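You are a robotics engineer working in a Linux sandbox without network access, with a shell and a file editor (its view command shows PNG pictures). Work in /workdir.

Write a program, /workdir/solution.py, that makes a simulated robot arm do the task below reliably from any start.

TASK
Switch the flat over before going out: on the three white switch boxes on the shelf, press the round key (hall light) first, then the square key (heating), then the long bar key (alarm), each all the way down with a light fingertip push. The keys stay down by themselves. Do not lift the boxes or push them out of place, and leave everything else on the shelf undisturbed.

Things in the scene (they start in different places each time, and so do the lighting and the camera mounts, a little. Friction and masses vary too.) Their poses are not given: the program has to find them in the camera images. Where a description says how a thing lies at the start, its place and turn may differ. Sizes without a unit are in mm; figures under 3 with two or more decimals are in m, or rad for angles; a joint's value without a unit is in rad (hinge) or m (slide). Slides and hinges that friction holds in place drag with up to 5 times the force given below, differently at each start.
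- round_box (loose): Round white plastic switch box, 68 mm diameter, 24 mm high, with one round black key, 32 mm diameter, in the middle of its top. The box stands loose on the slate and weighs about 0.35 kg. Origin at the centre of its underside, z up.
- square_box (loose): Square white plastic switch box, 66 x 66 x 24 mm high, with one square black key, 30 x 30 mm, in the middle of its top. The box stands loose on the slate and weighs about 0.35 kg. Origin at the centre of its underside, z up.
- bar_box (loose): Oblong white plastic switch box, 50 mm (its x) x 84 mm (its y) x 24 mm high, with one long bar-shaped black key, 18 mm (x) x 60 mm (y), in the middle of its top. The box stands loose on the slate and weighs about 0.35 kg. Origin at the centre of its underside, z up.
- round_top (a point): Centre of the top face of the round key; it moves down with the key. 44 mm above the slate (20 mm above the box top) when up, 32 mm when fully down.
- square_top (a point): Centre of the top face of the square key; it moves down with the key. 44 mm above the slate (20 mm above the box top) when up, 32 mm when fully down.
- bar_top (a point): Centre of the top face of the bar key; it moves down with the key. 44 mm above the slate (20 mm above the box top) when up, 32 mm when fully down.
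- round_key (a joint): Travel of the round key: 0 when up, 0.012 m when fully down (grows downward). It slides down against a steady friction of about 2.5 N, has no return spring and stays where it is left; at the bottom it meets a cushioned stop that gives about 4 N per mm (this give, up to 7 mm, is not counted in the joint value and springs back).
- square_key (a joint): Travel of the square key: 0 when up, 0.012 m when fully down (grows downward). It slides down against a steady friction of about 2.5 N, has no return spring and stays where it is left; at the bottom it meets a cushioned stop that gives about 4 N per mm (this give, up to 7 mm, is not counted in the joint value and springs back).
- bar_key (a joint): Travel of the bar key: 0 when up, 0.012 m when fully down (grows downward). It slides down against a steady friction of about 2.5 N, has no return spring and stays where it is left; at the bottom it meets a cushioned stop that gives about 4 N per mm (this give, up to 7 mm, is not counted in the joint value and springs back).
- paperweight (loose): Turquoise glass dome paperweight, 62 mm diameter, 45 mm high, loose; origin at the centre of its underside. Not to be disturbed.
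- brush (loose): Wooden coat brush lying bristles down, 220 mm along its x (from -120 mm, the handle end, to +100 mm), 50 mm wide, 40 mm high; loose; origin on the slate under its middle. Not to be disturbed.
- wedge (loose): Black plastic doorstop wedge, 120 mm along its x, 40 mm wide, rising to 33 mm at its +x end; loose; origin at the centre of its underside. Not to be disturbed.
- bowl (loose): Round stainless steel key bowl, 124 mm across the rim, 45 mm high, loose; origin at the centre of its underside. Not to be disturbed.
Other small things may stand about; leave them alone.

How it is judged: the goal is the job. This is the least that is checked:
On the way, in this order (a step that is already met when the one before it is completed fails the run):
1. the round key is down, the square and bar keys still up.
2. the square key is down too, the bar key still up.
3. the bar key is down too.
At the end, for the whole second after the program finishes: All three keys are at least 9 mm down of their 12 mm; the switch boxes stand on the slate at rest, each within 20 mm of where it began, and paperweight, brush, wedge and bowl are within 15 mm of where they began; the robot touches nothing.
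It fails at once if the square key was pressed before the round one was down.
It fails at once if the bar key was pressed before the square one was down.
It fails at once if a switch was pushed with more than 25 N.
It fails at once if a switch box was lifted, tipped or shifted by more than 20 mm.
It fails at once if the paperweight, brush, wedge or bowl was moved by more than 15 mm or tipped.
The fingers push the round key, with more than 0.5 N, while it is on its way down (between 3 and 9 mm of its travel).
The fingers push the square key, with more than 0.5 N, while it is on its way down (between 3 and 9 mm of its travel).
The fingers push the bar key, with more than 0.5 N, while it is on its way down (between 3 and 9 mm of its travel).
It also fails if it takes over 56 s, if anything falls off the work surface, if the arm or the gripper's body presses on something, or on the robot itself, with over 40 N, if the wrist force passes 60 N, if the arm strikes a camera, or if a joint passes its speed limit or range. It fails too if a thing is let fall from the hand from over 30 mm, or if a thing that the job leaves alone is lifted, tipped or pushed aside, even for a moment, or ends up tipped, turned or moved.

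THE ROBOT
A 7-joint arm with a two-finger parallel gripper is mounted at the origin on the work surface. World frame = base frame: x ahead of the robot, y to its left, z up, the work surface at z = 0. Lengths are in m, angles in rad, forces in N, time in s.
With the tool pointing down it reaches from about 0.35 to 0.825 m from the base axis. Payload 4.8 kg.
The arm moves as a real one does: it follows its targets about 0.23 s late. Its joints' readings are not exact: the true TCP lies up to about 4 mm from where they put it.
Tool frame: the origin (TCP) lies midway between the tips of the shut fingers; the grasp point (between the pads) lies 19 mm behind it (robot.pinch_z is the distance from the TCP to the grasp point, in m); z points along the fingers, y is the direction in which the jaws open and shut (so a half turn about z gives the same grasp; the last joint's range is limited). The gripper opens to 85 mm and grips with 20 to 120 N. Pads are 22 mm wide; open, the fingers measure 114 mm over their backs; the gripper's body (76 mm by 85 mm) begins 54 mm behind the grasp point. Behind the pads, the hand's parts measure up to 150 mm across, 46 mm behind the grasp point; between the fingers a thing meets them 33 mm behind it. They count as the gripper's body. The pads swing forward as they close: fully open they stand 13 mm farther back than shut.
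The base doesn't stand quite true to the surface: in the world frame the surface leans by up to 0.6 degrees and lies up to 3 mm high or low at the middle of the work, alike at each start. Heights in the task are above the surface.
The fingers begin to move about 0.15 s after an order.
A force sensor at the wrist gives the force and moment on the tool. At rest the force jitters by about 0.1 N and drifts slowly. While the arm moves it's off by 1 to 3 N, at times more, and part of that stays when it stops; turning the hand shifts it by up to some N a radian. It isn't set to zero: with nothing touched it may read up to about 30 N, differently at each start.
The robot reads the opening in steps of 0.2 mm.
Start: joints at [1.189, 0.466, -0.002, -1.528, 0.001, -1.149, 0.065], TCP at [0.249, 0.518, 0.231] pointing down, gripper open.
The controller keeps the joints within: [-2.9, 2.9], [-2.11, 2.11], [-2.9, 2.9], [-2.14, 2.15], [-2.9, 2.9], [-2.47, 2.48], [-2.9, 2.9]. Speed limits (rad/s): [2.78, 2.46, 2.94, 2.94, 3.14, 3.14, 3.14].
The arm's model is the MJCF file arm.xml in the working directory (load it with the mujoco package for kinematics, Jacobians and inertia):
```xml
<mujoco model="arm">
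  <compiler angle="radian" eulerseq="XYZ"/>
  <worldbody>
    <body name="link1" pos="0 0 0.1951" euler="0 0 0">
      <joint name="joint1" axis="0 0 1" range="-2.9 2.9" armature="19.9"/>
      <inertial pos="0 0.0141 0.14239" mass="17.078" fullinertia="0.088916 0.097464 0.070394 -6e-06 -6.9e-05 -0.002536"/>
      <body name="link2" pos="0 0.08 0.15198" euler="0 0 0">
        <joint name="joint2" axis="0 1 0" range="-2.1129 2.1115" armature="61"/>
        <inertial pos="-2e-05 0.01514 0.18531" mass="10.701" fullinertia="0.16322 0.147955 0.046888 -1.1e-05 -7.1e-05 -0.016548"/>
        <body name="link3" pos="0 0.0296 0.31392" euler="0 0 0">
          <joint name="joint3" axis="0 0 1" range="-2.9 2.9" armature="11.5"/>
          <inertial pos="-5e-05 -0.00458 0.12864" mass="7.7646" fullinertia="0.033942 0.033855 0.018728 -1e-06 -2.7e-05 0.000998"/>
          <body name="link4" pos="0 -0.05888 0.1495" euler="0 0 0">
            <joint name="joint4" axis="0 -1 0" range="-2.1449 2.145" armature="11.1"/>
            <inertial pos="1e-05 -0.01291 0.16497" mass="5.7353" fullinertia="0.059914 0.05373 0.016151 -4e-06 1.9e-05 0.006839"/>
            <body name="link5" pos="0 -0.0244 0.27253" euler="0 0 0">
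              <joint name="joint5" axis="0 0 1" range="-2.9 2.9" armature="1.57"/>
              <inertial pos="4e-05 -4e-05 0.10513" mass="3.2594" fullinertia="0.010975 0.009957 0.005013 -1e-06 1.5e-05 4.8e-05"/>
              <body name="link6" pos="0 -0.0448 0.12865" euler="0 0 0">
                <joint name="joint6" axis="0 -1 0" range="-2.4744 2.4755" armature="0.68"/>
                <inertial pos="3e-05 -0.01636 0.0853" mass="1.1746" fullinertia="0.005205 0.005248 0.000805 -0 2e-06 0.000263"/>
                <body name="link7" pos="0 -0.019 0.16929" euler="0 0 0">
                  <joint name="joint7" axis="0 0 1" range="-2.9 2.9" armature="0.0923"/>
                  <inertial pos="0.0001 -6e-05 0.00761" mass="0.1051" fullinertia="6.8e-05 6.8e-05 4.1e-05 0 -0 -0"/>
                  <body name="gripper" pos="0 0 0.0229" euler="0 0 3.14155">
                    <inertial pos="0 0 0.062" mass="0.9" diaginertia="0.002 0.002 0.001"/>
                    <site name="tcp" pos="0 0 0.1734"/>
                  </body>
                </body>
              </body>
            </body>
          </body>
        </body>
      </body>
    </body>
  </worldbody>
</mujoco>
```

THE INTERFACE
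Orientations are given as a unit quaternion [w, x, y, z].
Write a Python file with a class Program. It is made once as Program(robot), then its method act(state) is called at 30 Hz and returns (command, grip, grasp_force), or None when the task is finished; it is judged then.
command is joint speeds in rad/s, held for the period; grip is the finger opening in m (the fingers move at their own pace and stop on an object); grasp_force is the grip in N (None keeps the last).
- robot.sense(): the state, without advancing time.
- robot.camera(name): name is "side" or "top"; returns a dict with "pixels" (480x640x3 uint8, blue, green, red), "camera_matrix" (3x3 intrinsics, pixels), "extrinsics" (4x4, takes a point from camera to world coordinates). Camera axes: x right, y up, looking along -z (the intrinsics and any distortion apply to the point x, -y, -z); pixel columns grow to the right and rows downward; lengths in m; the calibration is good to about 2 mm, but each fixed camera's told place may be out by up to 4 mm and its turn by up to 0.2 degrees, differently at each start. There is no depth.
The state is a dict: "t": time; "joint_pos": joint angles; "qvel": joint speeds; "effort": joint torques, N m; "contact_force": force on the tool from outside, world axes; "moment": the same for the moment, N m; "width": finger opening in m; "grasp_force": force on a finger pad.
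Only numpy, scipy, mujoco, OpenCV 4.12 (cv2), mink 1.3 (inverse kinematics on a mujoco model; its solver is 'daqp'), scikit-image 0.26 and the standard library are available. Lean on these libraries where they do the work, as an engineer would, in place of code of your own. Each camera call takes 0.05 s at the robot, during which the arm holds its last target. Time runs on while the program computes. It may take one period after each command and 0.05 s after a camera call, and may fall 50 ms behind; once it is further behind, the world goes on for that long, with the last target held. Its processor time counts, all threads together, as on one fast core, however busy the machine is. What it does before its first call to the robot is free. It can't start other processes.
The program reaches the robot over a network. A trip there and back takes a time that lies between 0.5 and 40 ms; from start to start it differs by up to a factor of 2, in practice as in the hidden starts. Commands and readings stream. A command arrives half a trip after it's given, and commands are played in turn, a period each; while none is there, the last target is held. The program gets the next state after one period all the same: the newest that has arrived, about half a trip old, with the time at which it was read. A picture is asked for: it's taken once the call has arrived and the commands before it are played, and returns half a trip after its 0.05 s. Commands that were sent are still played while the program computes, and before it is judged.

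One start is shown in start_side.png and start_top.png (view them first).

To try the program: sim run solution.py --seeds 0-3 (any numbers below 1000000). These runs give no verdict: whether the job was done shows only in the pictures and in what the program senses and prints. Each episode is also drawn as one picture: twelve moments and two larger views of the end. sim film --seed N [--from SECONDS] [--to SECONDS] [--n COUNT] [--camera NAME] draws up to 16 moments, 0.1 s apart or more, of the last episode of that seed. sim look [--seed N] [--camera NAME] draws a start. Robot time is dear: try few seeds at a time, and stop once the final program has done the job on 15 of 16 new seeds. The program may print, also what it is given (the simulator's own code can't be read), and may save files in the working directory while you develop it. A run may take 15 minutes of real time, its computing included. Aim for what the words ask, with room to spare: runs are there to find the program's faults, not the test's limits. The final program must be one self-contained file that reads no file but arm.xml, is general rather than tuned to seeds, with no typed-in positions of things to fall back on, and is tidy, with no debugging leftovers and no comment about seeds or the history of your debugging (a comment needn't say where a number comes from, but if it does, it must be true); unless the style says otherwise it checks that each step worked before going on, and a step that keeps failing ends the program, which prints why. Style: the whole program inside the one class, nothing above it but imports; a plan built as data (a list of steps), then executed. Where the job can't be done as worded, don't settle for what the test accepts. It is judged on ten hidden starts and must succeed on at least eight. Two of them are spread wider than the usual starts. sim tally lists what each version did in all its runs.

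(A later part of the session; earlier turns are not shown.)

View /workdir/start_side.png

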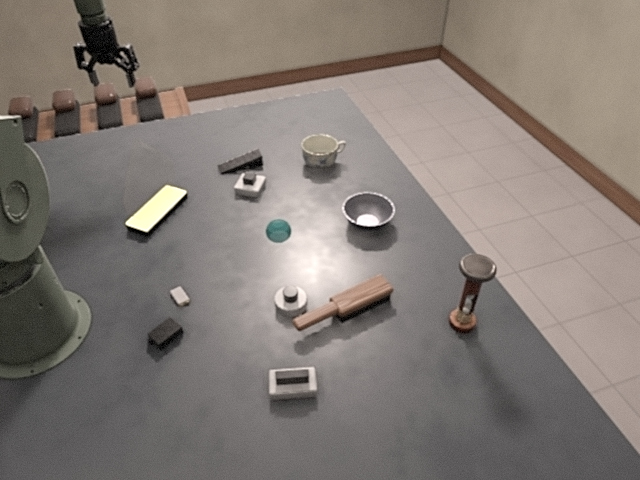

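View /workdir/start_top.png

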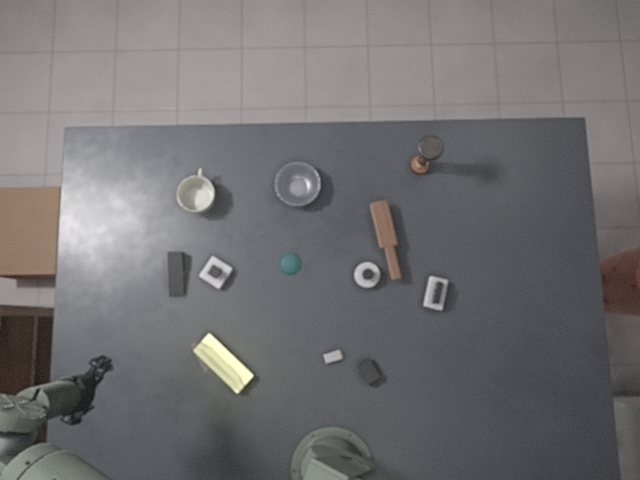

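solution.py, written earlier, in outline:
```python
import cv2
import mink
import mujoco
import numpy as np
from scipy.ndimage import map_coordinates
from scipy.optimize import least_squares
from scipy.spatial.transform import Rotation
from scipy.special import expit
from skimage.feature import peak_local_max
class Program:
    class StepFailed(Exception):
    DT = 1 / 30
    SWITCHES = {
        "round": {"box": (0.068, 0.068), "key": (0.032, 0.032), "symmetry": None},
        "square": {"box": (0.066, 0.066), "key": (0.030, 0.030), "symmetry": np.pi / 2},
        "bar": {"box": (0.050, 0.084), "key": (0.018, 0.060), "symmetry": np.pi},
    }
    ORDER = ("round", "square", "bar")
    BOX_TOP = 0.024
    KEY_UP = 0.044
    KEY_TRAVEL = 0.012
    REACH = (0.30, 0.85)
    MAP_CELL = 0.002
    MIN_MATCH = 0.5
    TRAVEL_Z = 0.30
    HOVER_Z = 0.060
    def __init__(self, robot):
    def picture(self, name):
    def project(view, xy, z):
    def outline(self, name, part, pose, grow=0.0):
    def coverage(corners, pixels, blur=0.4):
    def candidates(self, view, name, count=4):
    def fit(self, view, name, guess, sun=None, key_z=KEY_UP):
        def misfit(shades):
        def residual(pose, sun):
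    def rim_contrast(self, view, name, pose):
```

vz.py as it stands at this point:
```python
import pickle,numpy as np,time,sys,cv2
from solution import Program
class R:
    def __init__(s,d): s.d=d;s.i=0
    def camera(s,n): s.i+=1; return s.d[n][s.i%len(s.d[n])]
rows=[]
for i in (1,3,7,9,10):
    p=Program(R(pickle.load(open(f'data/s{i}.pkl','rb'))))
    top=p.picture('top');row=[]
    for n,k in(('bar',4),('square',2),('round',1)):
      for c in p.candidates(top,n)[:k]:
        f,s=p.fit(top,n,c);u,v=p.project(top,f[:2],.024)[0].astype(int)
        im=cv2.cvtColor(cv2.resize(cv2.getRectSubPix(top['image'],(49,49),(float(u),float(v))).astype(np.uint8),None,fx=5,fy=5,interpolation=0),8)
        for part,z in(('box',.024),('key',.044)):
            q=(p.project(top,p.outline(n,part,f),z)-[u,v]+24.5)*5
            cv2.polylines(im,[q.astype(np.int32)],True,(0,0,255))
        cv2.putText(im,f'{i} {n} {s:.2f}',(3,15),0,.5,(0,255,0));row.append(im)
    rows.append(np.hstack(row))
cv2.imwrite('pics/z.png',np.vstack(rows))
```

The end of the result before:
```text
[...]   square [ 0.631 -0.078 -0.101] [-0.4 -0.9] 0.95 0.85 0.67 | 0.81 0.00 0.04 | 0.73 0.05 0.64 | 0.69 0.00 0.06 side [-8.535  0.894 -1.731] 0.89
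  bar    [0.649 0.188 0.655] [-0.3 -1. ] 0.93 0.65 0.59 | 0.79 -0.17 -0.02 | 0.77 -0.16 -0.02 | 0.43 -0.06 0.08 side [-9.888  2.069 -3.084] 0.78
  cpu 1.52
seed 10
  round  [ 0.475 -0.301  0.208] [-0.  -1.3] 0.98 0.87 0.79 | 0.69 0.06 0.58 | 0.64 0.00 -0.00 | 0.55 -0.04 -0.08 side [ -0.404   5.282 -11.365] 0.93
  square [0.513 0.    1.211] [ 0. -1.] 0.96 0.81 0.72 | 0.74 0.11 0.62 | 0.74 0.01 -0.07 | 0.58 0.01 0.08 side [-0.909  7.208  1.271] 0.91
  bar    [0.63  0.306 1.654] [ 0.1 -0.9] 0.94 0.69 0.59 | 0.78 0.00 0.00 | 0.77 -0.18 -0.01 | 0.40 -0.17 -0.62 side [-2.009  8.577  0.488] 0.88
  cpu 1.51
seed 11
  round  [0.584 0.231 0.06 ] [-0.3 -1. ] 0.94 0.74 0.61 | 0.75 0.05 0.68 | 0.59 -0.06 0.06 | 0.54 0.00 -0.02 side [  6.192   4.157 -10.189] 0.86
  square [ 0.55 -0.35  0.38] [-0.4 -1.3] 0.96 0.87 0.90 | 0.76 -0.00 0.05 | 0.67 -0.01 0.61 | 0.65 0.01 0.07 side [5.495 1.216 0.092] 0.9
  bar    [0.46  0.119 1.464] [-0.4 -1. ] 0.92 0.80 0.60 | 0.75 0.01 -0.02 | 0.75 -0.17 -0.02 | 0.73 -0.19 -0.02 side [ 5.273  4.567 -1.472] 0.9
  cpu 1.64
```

```bash
cd /workdir; cat > probe.py <<'E'
import sys; sys.path.insert(0,'/workdir')
E
cat solution.py >> probe.py; cat >> probe.py <<'E'

    def setup(self):
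        self.model = mujoco.MjModel.from_xml_path("arm.xml")
        self.target = mink.Configuration(self.model, self.state['joint_pos'].copy())
        self.meas = mink.Configuration(self.model)
        self.task = mink.FrameTask("tcp", "site", 1.0, 0.3, lm_damping=0)
        self.post = mink.PostureTask(self.model, cost=[0,0,0.02,0,0,0,0]); self.post.set_target(self.state['joint_pos'])
        self.limits=[mink.ConfigurationLimit(self.model), mink.VelocityLimit(self.model,{f'joint{i}':1.8 for i in range(1,8)})]
        T=self.target.get_transform_frame_to_world('tcp','site'); self.p=T.translation().copy(); R=T.rotation().as_matrix(); self.yaw=np.arctan2(R[1,0],R[0,0])
        print(self.p,self.yaw,R)
    def tcp(self):
        self.meas.update(self.state['joint_pos']); return self.meas.get_transform_frame_to_world('tcp','site').translation().copy()
    def go(self,p,yaw):
        self.p,self.yaw=np.array(p),yaw
        R=mink.SO3.from_z_radians(yaw)@mink.SO3.from_x_radians(np.pi)
        self.task.set_target(mink.SE3.from_rotation_and_translation(R,self.p))
        v=mink.solve_ik(self.target,[self.task,self.post],self.DT,'daqp',damping=1e-6,limits=self.limits)
        self.target.integrate_inplace(v,self.DT)
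        self.log.append(np.r_[self.state['t'],self.p,self.tcp(),self.state['contact_force'],self.state['moment'],self.state['width'],self.state['joint_pos'],self.target.q])
        return v
    def move(self,p,yaw,T):
        a,y=self.p.copy(),self.yaw;n=int(T*30)
        for i in range(1,n+1):
            s=i/n;s=s**3*(10-15*s+6*s*s)
            yield self.go(a+(np.array(p)-a)*s,y+(yaw-y)*s)
    def run(self):
        self.setup();self.log=[]
        top,side=self.picture('top'),self.picture('side')
        P={n:max([self.fit(top,n,c) for c in self.candidates(top,n)],key=lambda a:a[1])[0] for n in self.ORDER}
        print(P)
        yield from self.move([*self.p[:2],.3],self.yaw,1)
        for n in self.ORDER:
            x,y,w=P[n];sym=self.SWITCHES[n]['symmetry']
            yaw=self.yaw if sym is None else self.yaw+(w-self.yaw+sym/2)%sym-sym/2
            yield from self.move([x,y,.3],yaw,2.5)
            yield from self.move([x,y,.062],yaw,1.8)
            yield from self.move(self.p,yaw,.7)
            f0=self.state['contact_force'][2]
            while self.state['contact_force'][2]-f0<15 and self.p[2]>.022:
                yield self.go(self.p-[0,0,.006/30],yaw)
            yield from self.move(self.p,yaw,.6)
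            for i in range(40): yield self.go(self.p+[0,0,.008/30],yaw)
            yield from self.move([x,y,.3],yaw,1.6)
        import os
        np.save(f'/workdir/data/log{len([f for f in os.listdir("/workdir/data") if f.startswith("log")])}.npy',np.array(self.log))
    def act(self,state):
        self.state=state
        if not hasattr(self,'g'): self.g=self.run()
        v=next(self.g,None)
        return None if v is None else (v,0.0,20.0)
E
sim run probe.py --seeds 0
cat > pl.py <<'E'
import numpy as np,cv2,sys
def plot(series,W=900,H=330,title=''):
    im=np.full((H,W,3),255,np.uint8)
    X=np.concatenate([s[0] for s in series]);Y=np.concatenate([s[1] for s in series])
    x0,x1,y0,y1=X.min(),X.max(),Y.min(),Y.max()
    f=lambda x,y:np.c_[45+(x-x0)/(x1-x0)*(W-55),H-20-(y-y0)/(y1-y0)*(H-40)].astype(np.int32)
    def ticks(a,b):
        st=min((s for s in(.1,.2,.5,1,2,5,10,20,50,100) if (b-a)/s<14));return np.arange(np.ceil(a/st)*st,b,st)
    for t in ticks(x0,x1):
        q=f(np.array([t,t]),np.array([y0,y1]));cv2.polylines(im,[q],0,(220,)*3);cv2.putText(im,'%g'%round(t,2),(int(q[0,0])-8,H-4),0,.4,0)
    for t in ticks(y0,y1):
        q=f(np.array([x0,x1]),np.array([t,t]));cv2.polylines(im,[q],0,(220,)*3);cv2.putText(im,'%g'%round(t,2),(2,int(q[0,1])),0,.4,0)
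    for s,c in zip(series,[(0,0,220),(0,150,0),(220,0,0),(0,0,0)]*9): cv2.polylines(im,[f(*s)],0,c,1,cv2.LINE_AA)
    cv2.putText(im,title,(50,14),0,.5,0);return im
if __name__=='__main__':
    L=np.load(sys.argv[1]);t=L[:,0];low=L[:,3]<.0621
    segs=[s for s in np.split(np.arange(len(L)),np.nonzero(np.diff(low))[0]+1) if low[s[0]]]
    a=np.hstack([plot([(t,L[:,7+i]-L[0,7+i]) for i in range(3)],title='F xyz vs t'),plot([(t[s],np.clip((L[s,4+i]-L[s,1+i])*1e3,-4,4)) for s in segs for i in (0,1,2,2)],title='track err')])
    b=np.hstack([plot([(L[s,6]*1e3,L[s,9]-L[s[20],9])],W=600,H=500,title='Fz vs z') for s in segs])
    cv2.imwrite('pics/z.png',np.vstack([a,b]));print(L[-1,13],L[:,14:21].min(0),L[:,14:21].max(0))
E
python3 pl.py data/log0.npy; ls pics
```

View /workdir/pics/z.png

```text
seed 0: ran (44.57 s, 0.62 s of it while the program computed)
  peaks (forces smoothed over 0.04 s; joint_speed as a share of its limit): {'wrist_N': 20.56, 'joint_speed': 0.49}
  printed:
    [0.24868968 0.51790112 0.23059138] 1.123131132910005 [[ 4.32861476e-01  9.01460205e-01 -6.64369622e-04]
     [ 9.01459155e-01 -4.32861986e-01 -1.37571410e-03]
     [-1.52773187e-03 -3.40844343e-06 -9.99998833e-01]]
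    {'round': array([ 0.46971806, -0.18705512, -0.20905876]), 'square': array([ 0.53728287, -0.00301773,  1.11354784]), 'bar': array([0.56687526, 0.18844645, 0.03033034])}
seed 0 drawn, picture: /workdir/pics/film_13_0.png
1 run
0.0 [-3.04187843e-01  3.17494123e-02 -2.25010258e-03 -1.89507233e+00
  3.13723585e-04 -1.32819305e+00 -1.42956838e+00] [ 1.18941131  0.75383341 -0.00150232 -1.35040837  0.00196008 -0.62094308
  0.35285239]
film_13_0.png
look_1.png
m_side0.png
m_side1.png
m_top0.png
m_top1.png
z.png
```

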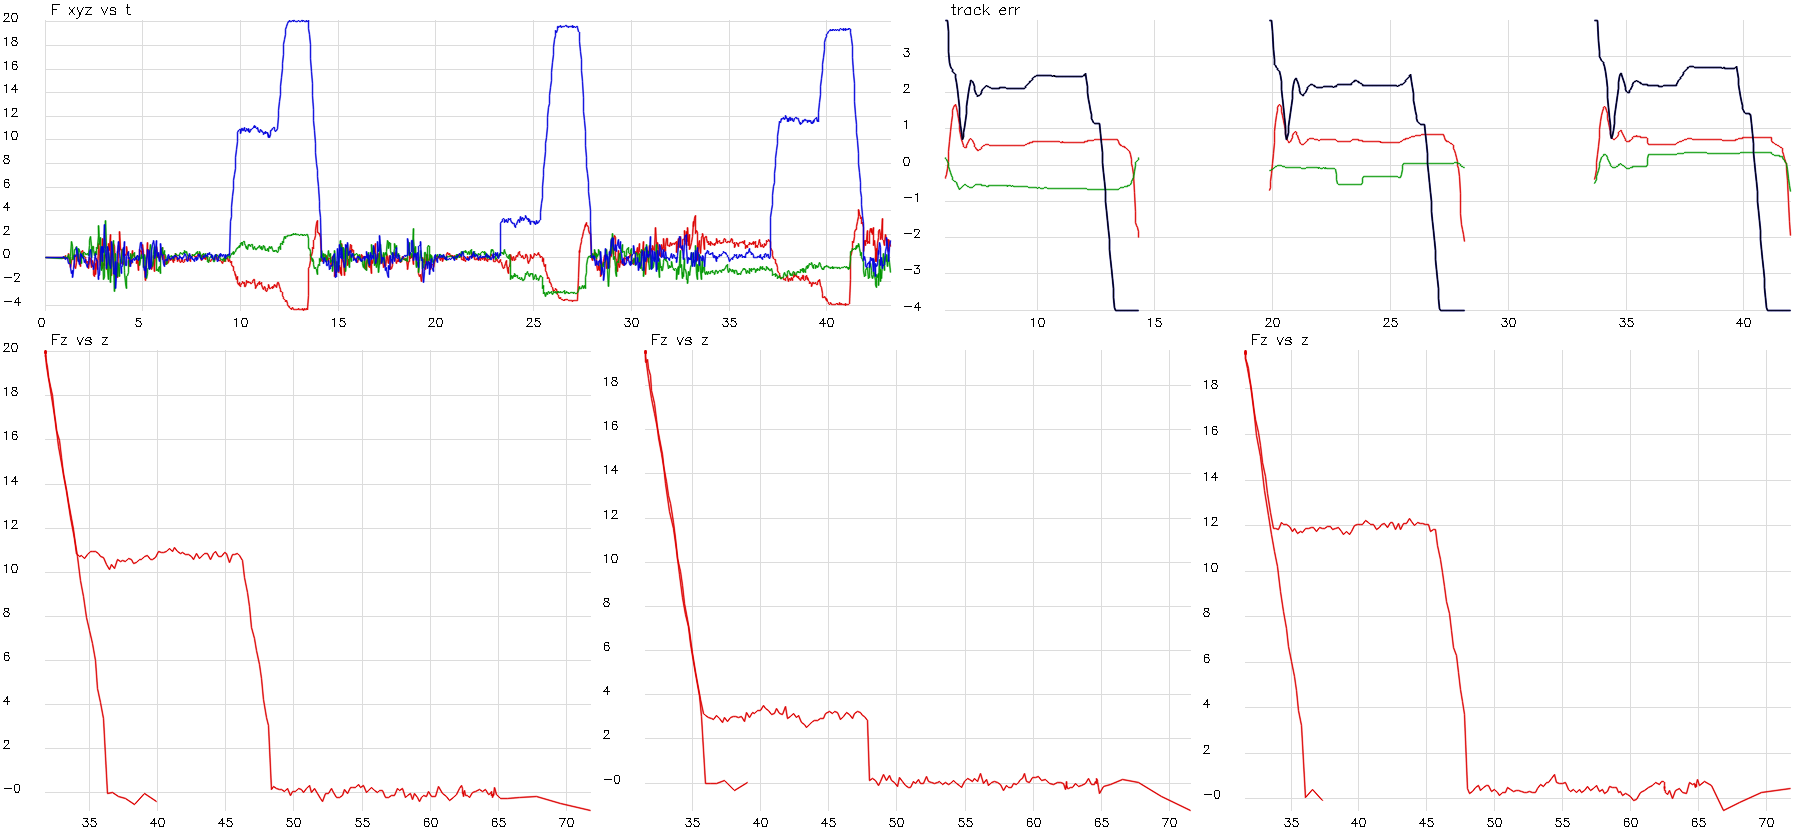

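```bash
cd /workdir; python3 - <<'E'
import numpy as np
for r in(.35,.38,.40,.42,.435,.45,.74,.78):
  print(r,[round(np.pi-np.arccos((.46342**2+.40118**2-(r*r-.0375**2)-(z+.3656-.34708)**2)/(2*.46342*.40118)),2) for z in(.025,.3)])
E
cat > solution.py <<'E'
import cv2
import mink
import mujoco
import numpy as np
from scipy.ndimage import map_coordinates
from scipy.optimize import least_squares
from scipy.special import expit
from skimage.feature import peak_local_max


class Program:
    """Finds the three switch boxes and presses their keys, in order, with the shut fingertips.

    Each step of the plan is a generator that yields one joint speed command per period.
    Hand poses are cylindrical: (radius, azimuth, height, turn of the hand from the radial line).
    """

    class StepFailed(Exception):
        """A step did not do what it should; it may be tried again."""

    class Blocked(Exception):
        """The hand met something unexpected; trying again would only push on it."""

    DT = 1 / 30
    ATTEMPTS = 3

    # In pressing order: the sizes (x, y) of box and key, and the turn after which they look the same.
    SWITCHES = {
        "round": {"box": (0.068, 0.068), "key": (0.032, 0.032), "symmetry": None},
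        "square": {"box": (0.066, 0.066), "key": (0.030, 0.030), "symmetry": np.pi / 2},
        "bar": {"box": (0.050, 0.084), "key": (0.018, 0.060), "symmetry": np.pi},
    }
    BOX_TOP = 0.024
    KEY_UP = 0.044
    KEY_TRAVEL = 0.012

    # Vision.
    REACH = (0.30, 0.85)            # radii between which boxes are looked for
    MIN_FIT = 0.75                  # share of the local contrast that a box's shape must explain
    MIN_RIM_CONTRAST = 0.15         # log of the brightness ratio across a box's and a key's rim
    MAX_DISAGREEMENT = 0.025        # between the two cameras
    MAX_SHIFT = 0.010               # of a box, from first look to last

    # Motion.
    TRAVEL_Z = 0.30                 # clears the tall things that stand about
    HOVER_Z = 0.062
    MEAN_SPEED = 0.30
    MEAN_TURN_RATE = 0.9
    WRIST_TO_TCP = 0.366
    WRIST_RADII = (0.435, 0.74)     # the elbow is neither folded to its limit nor stretched out
    BUMP_FORCE = 15.0

    # Pressing.
    PRESS_SPEED = 0.006
    SEAT_SPEED = 0.003              # for the last of the travel, to meet the stop gently
    RELEASE_SPEED = 0.008
    HEIGHT_TOLERANCE = 0.011        # of a key's top, as felt, from its nominal height
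    TOUCH_FORCE = 1.3
    STOP_RISE = 1.8                 # force over the key's own drag that marks its stop
    FORCE_LIMIT = 16.0
    MIN_TRAVEL = 0.011

    def __init__(self, robot):
        cv2.setNumThreads(1)
        self.robot = robot
        model = mujoco.MjModel.from_xml_path("arm.xml")
        self.measured = mink.Configuration(model)
        self.commanded = mink.Configuration(model)
        self.hand_task = mink.FrameTask("tcp", "site", position_cost=1.0, orientation_cost=0.3)
        self.elbow_task = mink.PostureTask(model, cost=[0, 0, 0.02, 0, 0, 0, 0])
        self.limits = [mink.ConfigurationLimit(model, min_distance_from_limits=0.02),
                       mink.VelocityLimit(model, {model.joint(i).name: 2.0 for i in range(model.njnt)})]

        self.state = robot.sense()
        self.commanded.update(self.state["joint_pos"])
        self.elbow_task.set_target_from_configuration(self.commanded)
        start = self.commanded.get_transform_frame_to_world("tcp", "site")
        x, y, z = start.translation()
        azimuth = np.arctan2(y, x)
        self.pose = np.array([np.hypot(x, y), azimuth, z, start.rotation().compute_yaw_radians() - azimuth])
        self.parking = self.at_height(self.pose, self.TRAVEL_Z)

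        self.seen = {}              # box pose (x, y, yaw) according to the top camera
        self.boxes = {}             # box pose according to both cameras
        self.key_tops = {}          # TCP height at which each key was first felt
        self.commands = self.execute(self.make_plan())

    def act(self, state):
        self.state = state
        command = next(self.commands, None)
        return None if command is None else (command, 0.0, 20.0)

    # -------------------------------------------------------------------- plan

    def make_plan(self):
        """Each step is (action, arguments, the actions to run before trying it again)."""
        order = tuple(self.SWITCHES)
        plan = [(self.survey, order, [])]
        for name in order:
            look_again = [(self.park, ()), (self.survey, (name,)), (self.hover, (name,))]
            plan += [(self.hover, (name,), []), (self.press, (name,), look_again)]
        return plan + [(self.park, (), []), (self.inspect, order, [])]

    def execute(self, plan):
        for action, arguments, recovery in plan:
            try:
                yield from self.attempt(action, arguments, recovery)
            except (self.StepFailed, self.Blocked) as failure:
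                print(f"Stopped at {action.__name__}({', '.join(arguments)}): {failure}")
                yield from self.glide(self.at_height(self.pose, self.TRAVEL_Z), guarded=False)
                return
        print("Done: all three keys are down and the boxes are in place.")

    def attempt(self, action, arguments, recovery):
        for _ in range(self.ATTEMPTS - 1):
            try:
                return (yield from action(*arguments))
            except self.StepFailed as failure:
                print(f"Trying {action.__name__} again: {failure}")
            for remedy, remedy_arguments in recovery:
                yield from remedy(*remedy_arguments)
        yield from action(*arguments)

    # ------------------------------------------------------------------- steps

    def survey(self, *names):
        """Locates boxes with the top camera, and refines them with the side one where it sees them well."""
        yield from self.hold(0.1)
        top, side = self.picture("top"), self.picture("side")
        for name in names:
            pose, sun = self.find(top, name)
            side_pose, side_fit, _ = self.fit(side, name, pose, sun)
            self.seen[name] = self.boxes[name] = pose
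            if side_fit > self.MIN_FIT and np.linalg.norm(side_pose[:2] - pose[:2]) < self.MAX_DISAGREEMENT:
                self.boxes[name] = np.r_[self.triangulate([(top, pose), (side, side_pose)]), pose[2]]
        for name in names:
            for other, pose in self.seen.items():
                if other != name and np.linalg.norm(pose[:2] - self.seen[name][:2]) < 0.045:
                    raise self.StepFailed(f"cannot tell the {name} box from the {other} box")

    def hover(self, name):
        """Brings the shut fingers over a key, side by side along it, so that the pads' width spans a bar."""
        x, y, yaw = self.boxes[name]
        azimuth, symmetry = np.arctan2(y, x), self.SWITCHES[name]["symmetry"]
        turn = (yaw - azimuth + symmetry / 2) % symmetry - symmetry / 2 if symmetry else 0.0
        goal = np.array([np.hypot(x, y), azimuth, self.HOVER_Z, turn])
        yield from self.travel(self.at_height(goal, self.TRAVEL_Z))
        yield from self.glide(goal)
        yield from self.arrive()
        if self.state["width"] > 0.003:
            raise self.StepFailed("the fingers are not shut")

    def press(self, name):
        """Pushes a key to its stop, then checks that it lets go of the fingers a full travel lower."""
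        readings = []
        for command in self.hold(0.35):
            yield command
            readings.append(self.state["contact_force"][2])
        zero = np.mean(readings[-6:])
        try:
            yield from self.push(name, zero)
            left_at = yield from self.release(zero)
        except self.StepFailed:
            yield from self.glide(self.at_height(self.pose, self.HOVER_Z), guarded=False)
            raise
        travel = self.key_tops[name] - left_at
        if travel < self.MIN_TRAVEL:
            raise self.StepFailed(f"the {name} key went down only {1000 * travel:.1f} mm")
        print(f"The {name} key is {1000 * travel:.1f} mm down.")

    def park(self):
        """Takes the arm out of the cameras' way."""
        yield from self.travel(self.parking)
        yield from self.arrive()

    def inspect(self, *names):
        """Checks that the boxes still stand where they were found."""
        yield from self.hold(0.1)
        top = self.picture("top")
        for name in names:
            pose, fit, _ = self.fit(top, name, self.seen[name], key_z=self.KEY_UP - self.KEY_TRAVEL)
            if fit < self.MIN_FIT or np.linalg.norm(pose[:2] - self.seen[name][:2]) > self.MAX_SHIFT:
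                raise self.StepFailed(f"the {name} box is not seen where it stood")

    # ---------------------------------------------------------------- pressing

    def push(self, name, zero):
        """Descends until the force climbs above the key's steady drag, which happens at its stop."""
        contact = []                # (height, force) since the present touch began
        while True:
            z, force = self.tcp()[2], self.state["contact_force"][2] - zero
            contact = contact + [(z, force)] if force > self.TOUCH_FORCE else []
            top = self.key_tops.get(name, contact[0][0] if contact else None)
            if top is None:
                depth = 0.0
                if z < self.KEY_UP - self.HEIGHT_TOLERANCE:
                    raise self.StepFailed(f"felt no {name} key under the fingers")
            else:
                depth = top - z
            if len(contact) >= 5:
                if abs(top - self.KEY_UP) > self.HEIGHT_TOLERANCE:
                    raise self.StepFailed(f"felt something {1000 * top:.0f} mm up, which is not the {name} key")
                drag = np.median([f for _, f in contact])
                at_stop = depth > self.MIN_TRAVEL and min(force, contact[-2][1]) > drag + self.STOP_RISE
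                if at_stop or force > self.FORCE_LIMIT:
                    self.key_tops[name] = top
                    return
            elif force > self.FORCE_LIMIT:
                raise self.StepFailed(f"met something hard in place of the {name} key")
            if depth > self.KEY_TRAVEL + 0.006 or self.pose[2] < self.BOX_TOP - 0.010:
                raise self.StepFailed(f"felt no stop under the {name} key")
            speed = self.SEAT_SPEED if depth > self.KEY_TRAVEL - 0.001 else self.PRESS_SPEED
            yield self.command(self.at_height(self.pose, self.pose[2] - speed * self.DT))

    def release(self, zero):
        """Backs off slowly, and returns the height at which the key stops pushing on the fingers."""
        clear = []
        while len(clear) < 3:
            if self.pose[2] > self.HOVER_Z:
                raise self.StepFailed("the force did not fall away when the fingers rose")
            yield self.command(self.at_height(self.pose, self.pose[2] + self.RELEASE_SPEED * self.DT))
            touching = self.state["contact_force"][2] - zero > self.TOUCH_FORCE
            clear = [] if touching else clear + [self.tcp()[2]]
        return clear[0]

    # ------------------------------------------------------------------ motion

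    @staticmethod
    def at_height(pose, z):
        return np.array([pose[0], pose[1], z, pose[3]])

    @staticmethod
    def position(pose):
        return np.array([pose[0] * np.cos(pose[1]), pose[0] * np.sin(pose[1]), pose[2]])

    def tcp(self):
        self.measured.update(self.state["joint_pos"])
        return self.measured.get_transform_frame_to_world("tcp", "site").translation()

    def command(self, pose):
        """Joint speeds that take the arm's target to this pose in one period.

        The hand points straight down, except that it leans where the elbow could not otherwise reach.
        """
        self.pose = pose
        radius, azimuth, _, turn = pose
        lean = np.arcsin((np.clip(radius, *self.WRIST_RADII) - radius) / self.WRIST_TO_TCP)
        rotation = (mink.SO3.from_z_radians(azimuth) @ mink.SO3.from_y_radians(lean)
                    @ mink.SO3.from_z_radians(turn) @ mink.SO3.from_x_radians(np.pi))
        self.hand_task.set_target(mink.SE3.from_rotation_and_translation(rotation, self.position(pose)))
        speeds = mink.solve_ik(self.commanded, [self.hand_task, self.elbow_task], self.DT, "daqp",
                               damping=1e-6, limits=self.limits)
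        self.commanded.integrate_inplace(speeds, self.DT)
        return speeds

    def hold(self, seconds):
        for _ in range(round(seconds / self.DT)):
            yield self.command(self.pose)

    def glide(self, goal, guarded=True):
        """Moves smoothly to a pose, watching the wrist force for a collision."""
        start, change = self.pose, goal - self.pose
        length = np.linalg.norm([change[0], change[1] * max(start[0], goal[0]), change[2]])
        if length < 1e-4 and abs(change[3]) < 1e-3:
            return
        duration = 0.5 + max(length / self.MEAN_SPEED, abs(change[3]) / self.MEAN_TURN_RATE)
        free_force = np.array(self.state["contact_force"])
        for s in np.linspace(0, 1, round(duration / self.DT) + 1)[1:]:
            if guarded and np.linalg.norm(self.state["contact_force"] - free_force) > self.BUMP_FORCE:
                raise self.Blocked("the hand ran into something")
            yield self.command(start + change * s ** 3 * (10 - 15 * s + 6 * s ** 2))

    def travel(self, goal):
        """Rises straight up to the travel height, then swings across to a pose at that height."""
        yield from self.glide(self.at_height(self.pose, self.TRAVEL_Z))
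        yield from self.glide(goal)

    def arrive(self):
        for command in self.hold(1.5):
            yield command
            error = np.linalg.norm(self.tcp() - self.position(self.pose))
            if error < 0.004 and np.abs(self.state["qvel"]).max() < 0.02:
                return
        raise self.StepFailed(f"the hand has not settled, {1000 * error:.0f} mm from its goal")

    # ------------------------------------------------------------------ vision

    def picture(self, name):
        """Two frames averaged, as whiteness (brightness less colour), with the camera's geometry."""
        frames = [self.robot.camera(name) for _ in range(2)]
        pose = frames[0]["extrinsics"]
        projection = frames[0]["camera_matrix"] @ np.diag([1, -1, -1]) @ np.linalg.inv(pose)[:3]
        colour = np.mean([frame["pixels"] for frame in frames], axis=0, dtype=np.float32)
        image = np.maximum(2 * colour.min(axis=2) - colour.max(axis=2), 1)
        return {"image": image, "projection": projection, "eye": pose[:3, 3]}

    def find(self, view, name):
        """The pose of the thing that looks most like this switch, and the way its shadow falls."""
        matches = []
        for guess in self.candidates(view, name):
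            pose, fit, sun = self.fit(view, name, guess)
            contrast = self.rim_contrast(view, name, pose)
            if fit > self.MIN_FIT and contrast > self.MIN_RIM_CONTRAST:
                matches.append((fit + contrast, pose, sun))
        if not matches:
            raise self.StepFailed(f"cannot see the {name} box")
        return max(matches, key=lambda match: match[0])[1:]

    def candidates(self, view, name, count=4):
        """Rough poses where a plan view of the surface best matches this switch's top."""
        cell, half = 0.002, 27
        near, far = self.REACH
        corner = np.array([0.0, -far])
        to_world = np.array([[cell, 0, corner[0]], [0, cell, corner[1]], [0, 0, self.BOX_TOP], [0, 0, 1]])
        plan = cv2.warpPerspective(
            view["image"], view["projection"] @ to_world, (round(far / cell) + half, round(2 * far / cell)),
            flags=cv2.INTER_LINEAR | cv2.WARP_INVERSE_MAP, borderMode=cv2.BORDER_REPLICATE)
        grid = np.mgrid[-half:half + 1, -half:half + 1][::-1].reshape(2, -1).T
        symmetry = self.SWITCHES[name]["symmetry"]
        yaws = np.arange(0, symmetry, np.pi / 12) if symmetry else [0.0]
        scores = []
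        for yaw in yaws:
            box, key = (self.coverage(self.outline(name, part, np.array([0, 0, yaw])) / cell, grid, 0.8)
                        for part in ("box", "key"))
            template = (box - key).reshape(2 * half + 1, -1).astype(np.float32)
            scores.append(cv2.matchTemplate(plan, template, cv2.TM_CCOEFF_NORMED))
        poses = []
        for row, col in peak_local_max(np.max(scores, axis=0), min_distance=15, threshold_abs=0.3,
                                       exclude_border=False):
            xy = corner + cell * (np.array([col, row]) + half)
            if near < np.linalg.norm(xy) < far:
                poses.append(np.r_[xy, yaws[np.argmax([score[row, col] for score in scores])]])
        return poses[:count]

    def fit(self, view, name, guess, sun=None, key_z=KEY_UP):
        """Fits the switch's 3D shape and its shadows to the picture, with a free shade for each region.

        Returns the pose, the share of the local contrast that it explains, and the shadow cast per unit height.
        """
        compass = np.array([[np.cos(a), np.sin(a)] for a in np.arange(16) * np.pi / 8])
        rim = np.vstack([self.project(view, guess[:2] + 0.056 * compass, z) for z in (0.012, 0.030)])
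        mask = np.zeros(view["image"].shape, np.uint8)
        cv2.fillConvexPoly(mask, cv2.convexHull(np.round(rim).astype(np.int32)), 1)
        rows, cols = np.nonzero(mask)
        if len(rows) < 200:
            return guess, 0.0, sun
        pixels = np.c_[cols, rows].astype(float)
        observed = view["image"][rows, cols].astype(float)
        u, v = ((pixels - pixels.mean(axis=0)) / 20).T
        backdrop = np.c_[np.ones_like(u), u, v]

        def misfit(regions):
            gram = regions.T @ regions + 1e-3 * np.eye(regions.shape[1])
            return regions @ np.linalg.solve(gram, regions.T @ observed) - observed

        def residual(pose, sun):
            regions, face = backdrop, 1.0
            for part, low, high in (("box", 0.0, self.BOX_TOP), ("key", self.BOX_TOP, key_z)):
                corners = self.outline(name, part, pose)
                foot, head = self.project(view, corners, low), self.project(view, corners, high)
                cast = self.project(view, corners + sun * (high - low), low)
                shadow = face * self.coverage(np.vstack([foot, cast]), pixels, 0.7)
                whole = self.coverage(np.vstack([foot, head]), pixels)
                face = self.coverage(head, pixels)
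                walls = np.clip(whole - face, 0, 1)
                regions = np.c_[np.c_[regions, shadow] * (1 - whole)[:, None], walls, walls * u, face]
            return misfit(regions)

        if sun is None:
            sun = min(1.2 * compass[::2], key=lambda trial: np.sum(residual(guess, trial) ** 2))
        start, scale = np.r_[guess, sun], np.array([0.001, 0.001, 0.03, 0.1, 0.1])
        result = least_squares(lambda step: residual(*np.split(start + scale * step, [3])), np.zeros(5),
                               bounds=(-20, 20), loss="soft_l1", f_scale=15, xtol=1e-2, ftol=1e-3, max_nfev=20)
        pose, sun = np.split(start + scale * result.x, [3])
        return pose, 1 - np.sum(result.fun ** 2) / (np.sum(misfit(backdrop) ** 2) + 1), sun

    def rim_contrast(self, view, name, pose):
        """How much brighter the box's top is than its surroundings and its key, along nearly all of each rim."""
        def shade(part, grow, z):
            ring = self.outline(name, part, pose, grow)
            ring = np.linspace(ring, np.roll(ring, -1, axis=0), 40 // len(ring), endpoint=False).reshape(-1, 2)
            return map_coordinates(view["image"], self.project(view, ring, z).T[::-1], order=1, mode="nearest")

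        outer = shade("box", -0.004, self.BOX_TOP) / shade("box", 0.007, self.BOX_TOP / 2)
        inner = shade("key", 0.007, self.BOX_TOP) / shade("key", -0.004, self.KEY_UP)
        return np.log(min(np.percentile(outer, 15), np.percentile(inner, 30)))

    def triangulate(self, sightings):
        """The (x, y) nearest both lines of sight and the box top's nominal height, all trusted alike."""
        normal, target = np.diag([0.0, 0.0, 1.0]), np.array([0.0, 0.0, self.BOX_TOP])
        for view, pose in sightings:
            ray = np.r_[pose[:2], self.BOX_TOP] - view["eye"]
            across = np.eye(3) - np.outer(ray, ray) / (ray @ ray)
            normal, target = normal + across, target + across @ view["eye"]
        return np.linalg.solve(normal, target)[:2]

    def outline(self, name, part, pose, grow=0.0):
        """Corners of the box or the key, seen from above, for a box at pose (x, y, yaw)."""
        half = np.array(self.SWITCHES[name][part]) / 2 + grow
        if self.SWITCHES[name]["symmetry"] is None:
            angles = np.linspace(0, 2 * np.pi, 20, endpoint=False)
            return pose[:2] + half * np.c_[np.cos(angles), np.sin(angles)]
        c, s = np.cos(pose[2]), np.sin(pose[2])
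        return pose[:2] + (half * [[1, 1], [-1, 1], [-1, -1], [1, -1]]) @ np.array([[c, s], [-s, c]])

    @staticmethod
    def project(view, xy, z):
        points = np.c_[xy, np.full(len(xy), z), np.ones(len(xy))] @ view["projection"].T
        return points[:, :2] / points[:, 2:]

    @staticmethod
    def coverage(corners, pixels, blur=0.4):
        """How much of each pixel the convex hull of the corners covers."""
        hull = corners[cv2.convexHull(corners.astype(np.float32), returnPoints=False)[:, 0]]
        edges = np.roll(hull, -1, axis=0) - hull
        inward = np.c_[-edges[:, 1], edges[:, 0]] / np.linalg.norm(edges, axis=1)[:, None]
        depth = (inward @ pixels.T - np.sum(inward * hull, axis=1)[:, None]).min(axis=0)
        return expit(depth / blur)
E
cat > mock.py <<'E'
"""Offline stand-in: stored pictures, lagged kinematic arm, friction+spring key."""
import pickle,numpy as np,sys,mujoco,collections
from solution import Program
m=mujoco.MjModel.from_xml_path('arm.xml');D=mujoco.MjData(m)
class R:
    def __init__(s,d): s.d=d;s.i=0
    def camera(s,n): s.i+=1; return s.d[n][s.i%len(s.d[n])]
    def sense(s): return s.d['st']
def run(seed,boxes=None,fr=(3,8,12.5),top=.047,miss=0,P=Program):
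    d=pickle.load(open(f'data/s{seed}.pkl','rb'));rng=np.random.default_rng(0)
    if boxes:
        class P(Program):
            def survey(s,*n):
                yield from s.hold(2)
                for k,b in zip(s.SWITCHES,boxes): s.boxes[k]=np.array(b)
            def inspect(s,*n): yield from s.hold(.5)
    p=P(R(d));st=dict(d['st']);q=st['joint_pos'].copy();qt=q.copy();dl=collections.deque([q.copy()]*4,4)
    tr=[0,0,0];pk=[0,0,0];vm=0;Q=[];n=0
    while (o:=p.act(st)) is not None:
        n+=1;qt=qt+o[0]/30;dl.append(qt);v=(dl[0]-q)*7;q=q+v/30;vm=max(vm,abs(o[0]).max());Q.append(qt)
        D.qpos=q;mujoco.mj_kinematics(m,D);x=D.site_xpos[0];F=0
        for i,b in enumerate(p.boxes.values()):
            pen=top-tr[i]-x[2]
            if np.linalg.norm(x[:2]-b[:2])<.012 and pen>0 and n/30>miss:
                f=fr[i];give=max(0,(f-3)/4000)
                if pen>give and f<50: tr[i]=min(.012,tr[i]+pen-give)
                pen=top-tr[i]-x[2];F=3+4000*pen if tr[i]>=.012 else min(f,3+4000*pen);pk[i]=max(pk[i],F)
        st=dict(t=n/30,joint_pos=q,qvel=v,contact_force=np.array([3,5,-9+F])+rng.normal(0,.25,3),width=0.)
    Q=np.array(Q);print(f'  -> t {n/30:.1f} travel',np.round(tr,4),'peak',np.round(pk,1),'vmax %.2f'%vm,'q4',Q[:,3].min().round(2),Q[:,3].max().round(2),'q6',Q[:,5].min().round(2),'q7',abs(Q[:,6]).max().round(2))
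if __name__=='__main__':
    run(5);run(7,fr=(2.2,13.5,5),top=.038)
    run(0,[(.35,0,0),(.62,-.52,.3),(.3,.25,2.2)]);run(0,[(.5,-.45,0),(.7,.4,.3),(.36,-.3,.9)])
    print('miss once');run(0,miss=14);print('miss always');run(0,miss=1e3);print('jam');run(0,fr=(3,99,3))
E
OMP_NUM_THREADS=1 python3 mock.py
```

```text
0.35 [np.float64(2.32), np.float64(2.0)]
0.38 [np.float64(2.24), np.float64(1.93)]
0.4 [np.float64(2.19), np.float64(1.89)]
0.42 [np.float64(2.13), np.float64(1.84)]
0.435 [np.float64(2.09), np.float64(1.81)]
0.45 [np.float64(2.05), np.float64(1.77)]
0.74 [np.float64(1.09), np.float64(0.75)]
0.78 [np.float64(0.89), np.float64(0.46)]
The round key is 11.8 mm down.
The square key is 11.8 mm down.
The bar key is 11.8 mm down.
Done: all three keys are down and the boxes are in place.
  -> t 37.1 travel [0.012 0.012 0.012] peak [ 6.8 12.1 16.1] vmax 0.95 q4 -2.09 -1.42 q6 -1.3 q7 0.3
The round key is 11.8 mm down.
The square key is 11.8 mm down.
The bar key is 11.7 mm down.
Done: all three keys are down and the boxes are in place.
  -> t 43.7 travel [0.012 0.012 0.012] peak [ 6.8 17.3  8.5] vmax 1.29 q4 -1.9 -0.9 q6 -1.51 q7 1.58
The round key is 11.9 mm down.
The square key is 11.8 mm down.
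The bar key is 11.8 mm down.
Done: all three keys are down and the boxes are in place.
  -> t 43.4 travel [0.012 0.012 0.012] peak [ 7.2 12.1 16.1] vmax 1.28 q4 -2.09 -0.75 q6 -1.57 q7 1.44
The round key is 11.8 mm down.
The square key is 11.7 mm down.
The bar key is 11.8 mm down.
Done: all three keys are down and the boxes are in place.
  -> t 47.3 travel [0.012 0.012 0.012] peak [ 6.8 11.7 16.1] vmax 0.90 q4 -2.0 -0.75 q6 -1.57 q7 1.63
miss once
Trying press again: felt no round key under the fingers
The round key is 11.8 mm down.
The square key is 11.8 mm down.
The bar key is 11.8 mm down.
Done: all three keys are down and the boxes are in place.
  -> t 52.5 travel [0.012 0.012 0.012] peak [ 6.8 12.1 16.1] vmax 0.85 q4 -1.9 -1.36 q6 -1.33 q7 0.52
miss always
Trying press again: felt no round key under the fingers
Trying press again: felt no round key under the fingers
Stopped at press(round): felt no round key under the fingers
  -> t 45.2 travel [0 0 0] peak [0 0 0] vmax 0.82 q4 -1.9 -1.42 q6 -1.3 q7 0.07
jam
The round key is 11.9 mm down.
Trying press again: the square key went down only -0.3 mm
Trying press again: the square key went down only -0.3 mm
Stopped at press(square): the square key went down only -0.3 mm
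  -> t 47.7 travel [0.012 0.    0.   ] peak [ 7.2 20.   0. ] vmax 0.85 q4 -1.9 -1.42 q6 -1.3 q7 0.52
```

```bash
cd /workdir; sed -i 's/MEAN_SPEED = 0.30/MEAN_SPEED = 0.45/; s/MEAN_TURN_RATE = 0.9/MEAN_TURN_RATE = 1.3/' solution.py
cat > tail.txt <<'E'

Base=Program
class Program(Base):
    def act(s,st):
        if not hasattr(s,'log'): s.log=[];s.pics=[]
        o=Base.act(s,st)
        s.log.append(np.r_[st['t'],s.position(s.pose),s.tcp(),st['contact_force'],st['moment'],st['width'],st['joint_pos']])
        if o is None:
            import os,pickle
            k=len([f for f in os.listdir("/workdir/data") if f.startswith("log")]);L=np.array(s.log)
            np.save(f'/workdir/data/log{k}.npy',L);print('log',k)
            top,side=s.picture('top'),s.picture('side');pickle.dump((s.pics,s.seen,s.boxes),open(f'/workdir/data/pic{k}.pkl','wb'))
            for n in s.seen:
                p,f,sun=s.fit(top,n,s.seen[n],key_z=.032)
                zs=[.028,.032,.036,.040,.044];fs=[s.fit(side,n,s.seen[n],sun,key_z=z)[1] for z in zs]
                print(n,s.boxes[n].round(3),'fuse',((s.boxes[n]-s.seen[n])[:2]*1e3).round(1),'shift',((p-s.seen[n])*[1e3,1e3,57]).round(1),'fit %.2f'%f,'top %.1f'%(1e3*s.key_tops.get(n,0)),'side fit by key height 28..44',np.round(fs,2))
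        return o
    def picture(s,n):
        v=Base.picture(s,n)
        if hasattr(s,'pics'): s.pics.append(v)
        return v
E
cat solution.py tail.txt > dev.py; sim run dev.py --seeds 1,5 || sim run dev.py --seeds 1; python3 pl.py data/log1.npy
```

View /workdir/pics/z.png

```text
seed 1: ran (39.93 s, 1.96 s of it while the program computed)
  peaks (forces smoothed over 0.04 s; joint_speed as a share of its limit): {'wrist_N': 14.25, 'joint_speed': 0.4}
  printed:
    The round key is 11.6 mm down.
    The square key is 11.5 mm down.
    The bar key is 11.8 mm down.
    Done: all three keys are down and the boxes are in place.
    log 2
    round [ 0.485 -0.101  0.42 ] fuse [0. 0.] shift [-0.8 -0.  -2.2] fit 0.96 top 48.0 side fit by key height 28..44 [0.81 0.8  0.77 0.74 0.71]
    square [ 0.615 -0.232  0.034] fuse [0. 0.] shift [-0.8  0.4  0.2] fit 0.95 top 48.0 side fit by key height 28..44 [0.86 0.45 0.45 0.45 0.45]
    bar [0.608 0.27  0.057] fuse [ 2.2 -2.7] shift [-0.6 -0.6 -0. ] fit 0.93 top 47.8 side fit by key height 28..44 [0.89 0.89 0.87 0.85 0.83]
seed 5: ran (38.03 s, 1.4 s of it while the program computed)
  peaks (forces smoothed over 0.04 s; joint_speed as a share of its limit): {'wrist_N': 13.13, 'joint_speed': 0.4}
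  printed:
    The round key is 11.9 mm down.
    The square key is 11.7 mm down.
    The bar key is 11.8 mm down.
    Done: all three keys are down and the boxes are in place.
    log 1
    round [ 0.445 -0.142  0.059] fuse [0.4 0.3] shift [ -0.5  -0.2 -11.9] fit 0.97 top 48.1 side fit by key height 28..44 [0.94 0.94 0.91 0.87 0.84]
    square [0.528 0.173 0.594] fuse [0.1 0.3] shift [-0.7 -0.3 -0.1] fit 0.94 top 47.8 side fit by key height 28..44 [0.89 0.88 0.82 0.77 0.74]
    bar [ 0.415  0.068 -0.053] fuse [-0.1  0.4] shift [-0.8  0.   0.5] fit 0.95 top 48.3 side fit by key height 28..44 [0.91 0.91 0.88 0.86 0.86]
seed 1 drawn, picture: /workdir/pics/film_15_1.png
seed 5 drawn, picture: /workdir/pics/film_15_5.png
2 run
0.0 [-2.27341465e-01  1.22424147e-01 -2.51879337e-03 -2.08954242e+00
  8.11177910e-04 -1.30329951e+00 -2.11528768e-01] [ 1.18941395e+00  6.89111814e-01 -1.36002809e-03 -1.42422594e+00
  8.44051506e-03 -5.63478401e-01  2.98485995e-01]
```

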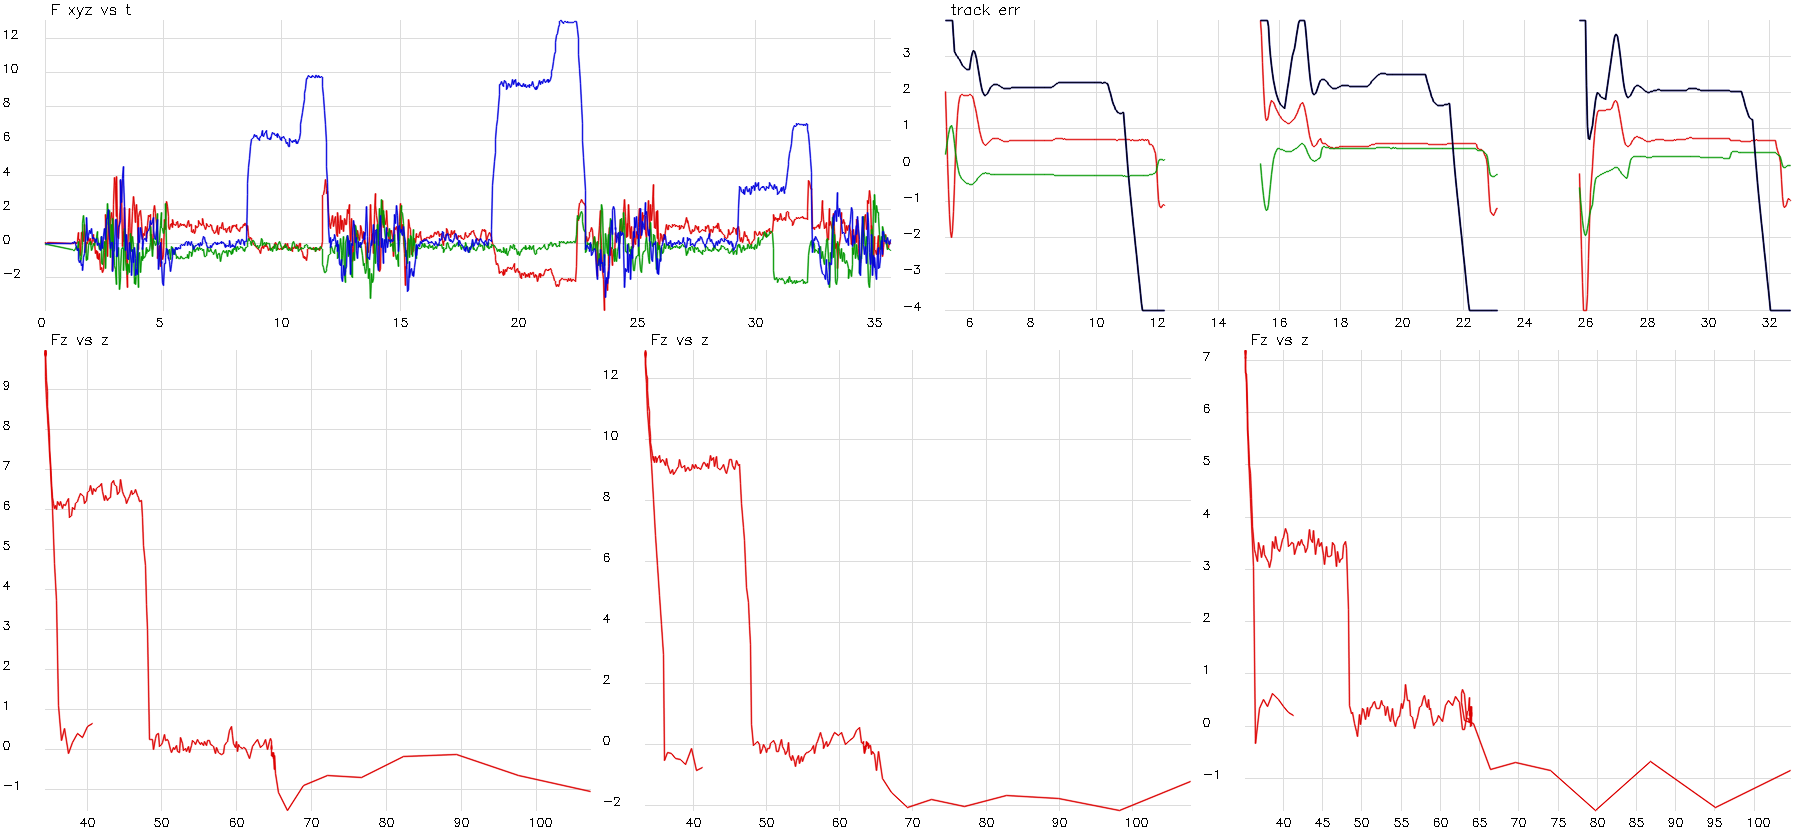

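View /workdir/pics/film_15_1.png

```bash
cd /workdir; cat > stress.py <<'E'
import pickle,numpy as np,cv2
from solution import Program
from mock import R
rng=np.random.default_rng(1);res={}
for i in range(12):
    p=Program(R(pickle.load(open(f'data/s{i}.pkl','rb'))));top=p.picture('top')
    ref={n:p.find(top,n)[0] for n in p.SWITCHES};im=top['image'];yy,xx=np.mgrid[:480,:640]
    for lab in('dim','bright','glare70','glare120','blur'):
        for n in p.SWITCHES:
            u,v=p.project(top,ref[n][None,:2],.024)[0]+rng.normal(0,25,2)
            g=np.exp(-((xx-u)**2+(yy-v)**2)/2/70**2)
            j={'dim':im*.4,'bright':im*1.6,'glare70':im+70*g,'glare120':im+120*g,'blur':cv2.GaussianBlur(im,(0,0),.9)}[lab]
            t=dict(top,image=np.clip(j+rng.normal(0,3,j.shape),1,255).astype(np.float32))
            try: e=np.linalg.norm(p.find(t,n)[0][:2]-ref[n][:2])*1e3
            except p.StepFailed: e=np.nan
            res.setdefault(lab,[]).append(e)
for k,e in res.items(): e=np.array(e);print(k,'unseen',np.isnan(e).sum(),'wrong',(e>5).sum(),'max',np.nanmax(e).round(1),'of',len(e))
E
OMP_NUM_THREADS=1 python3 stress.py
```

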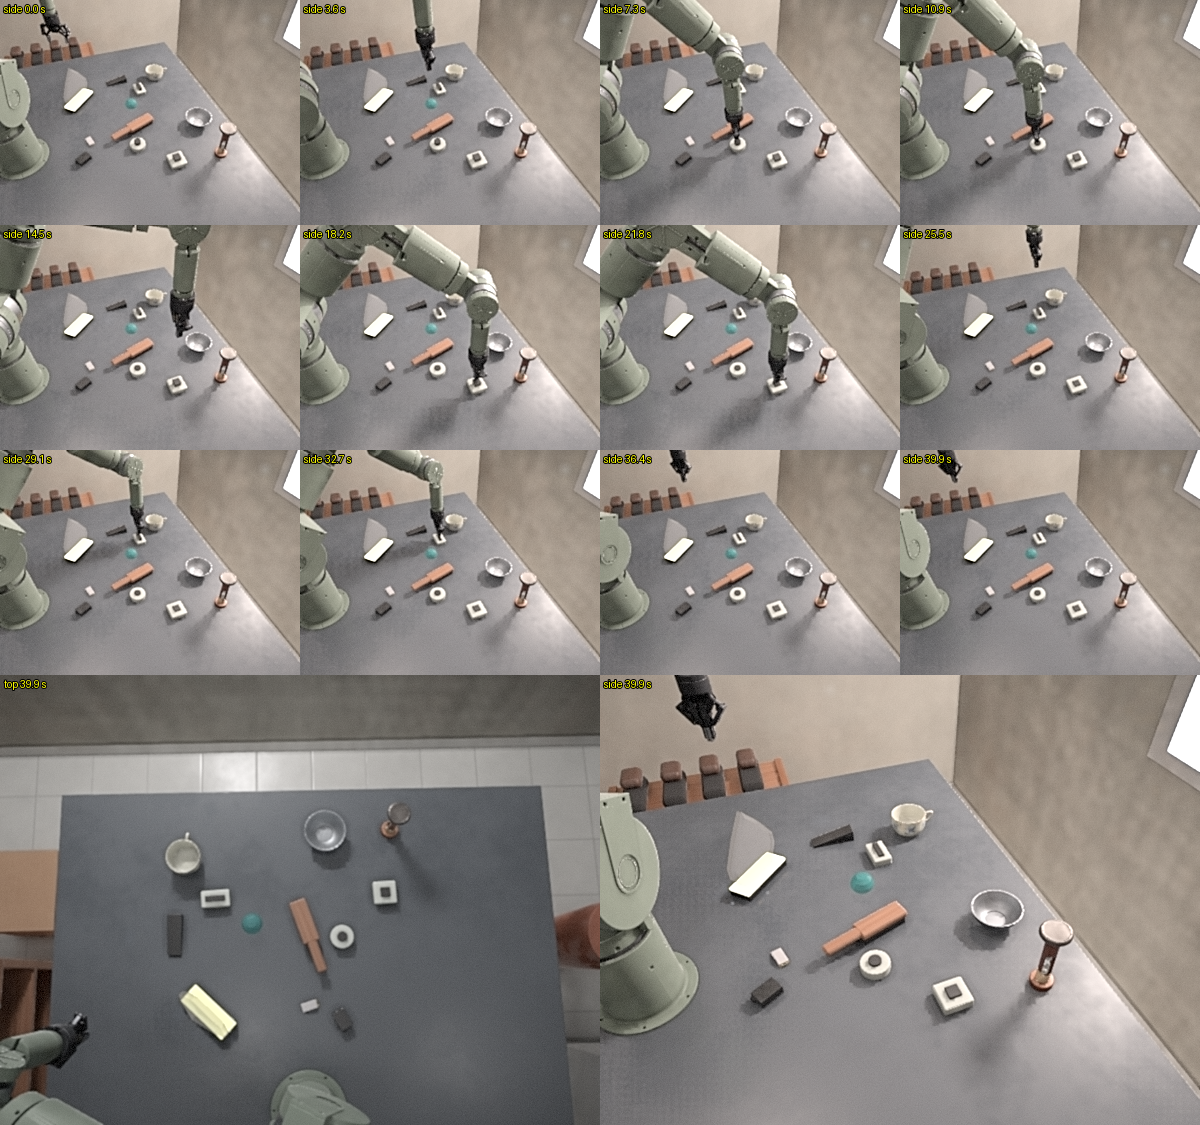

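```text
dim unseen 0 wrong 0 max 0.3 of 36
bright unseen 0 wrong 0 max 1.5 of 36
glare70 unseen 0 wrong 0 max 0.5 of 36
glare120 unseen 4 wrong 0 max 2.2 of 36
blur unseen 0 wrong 0 max 0.4 of 36
```

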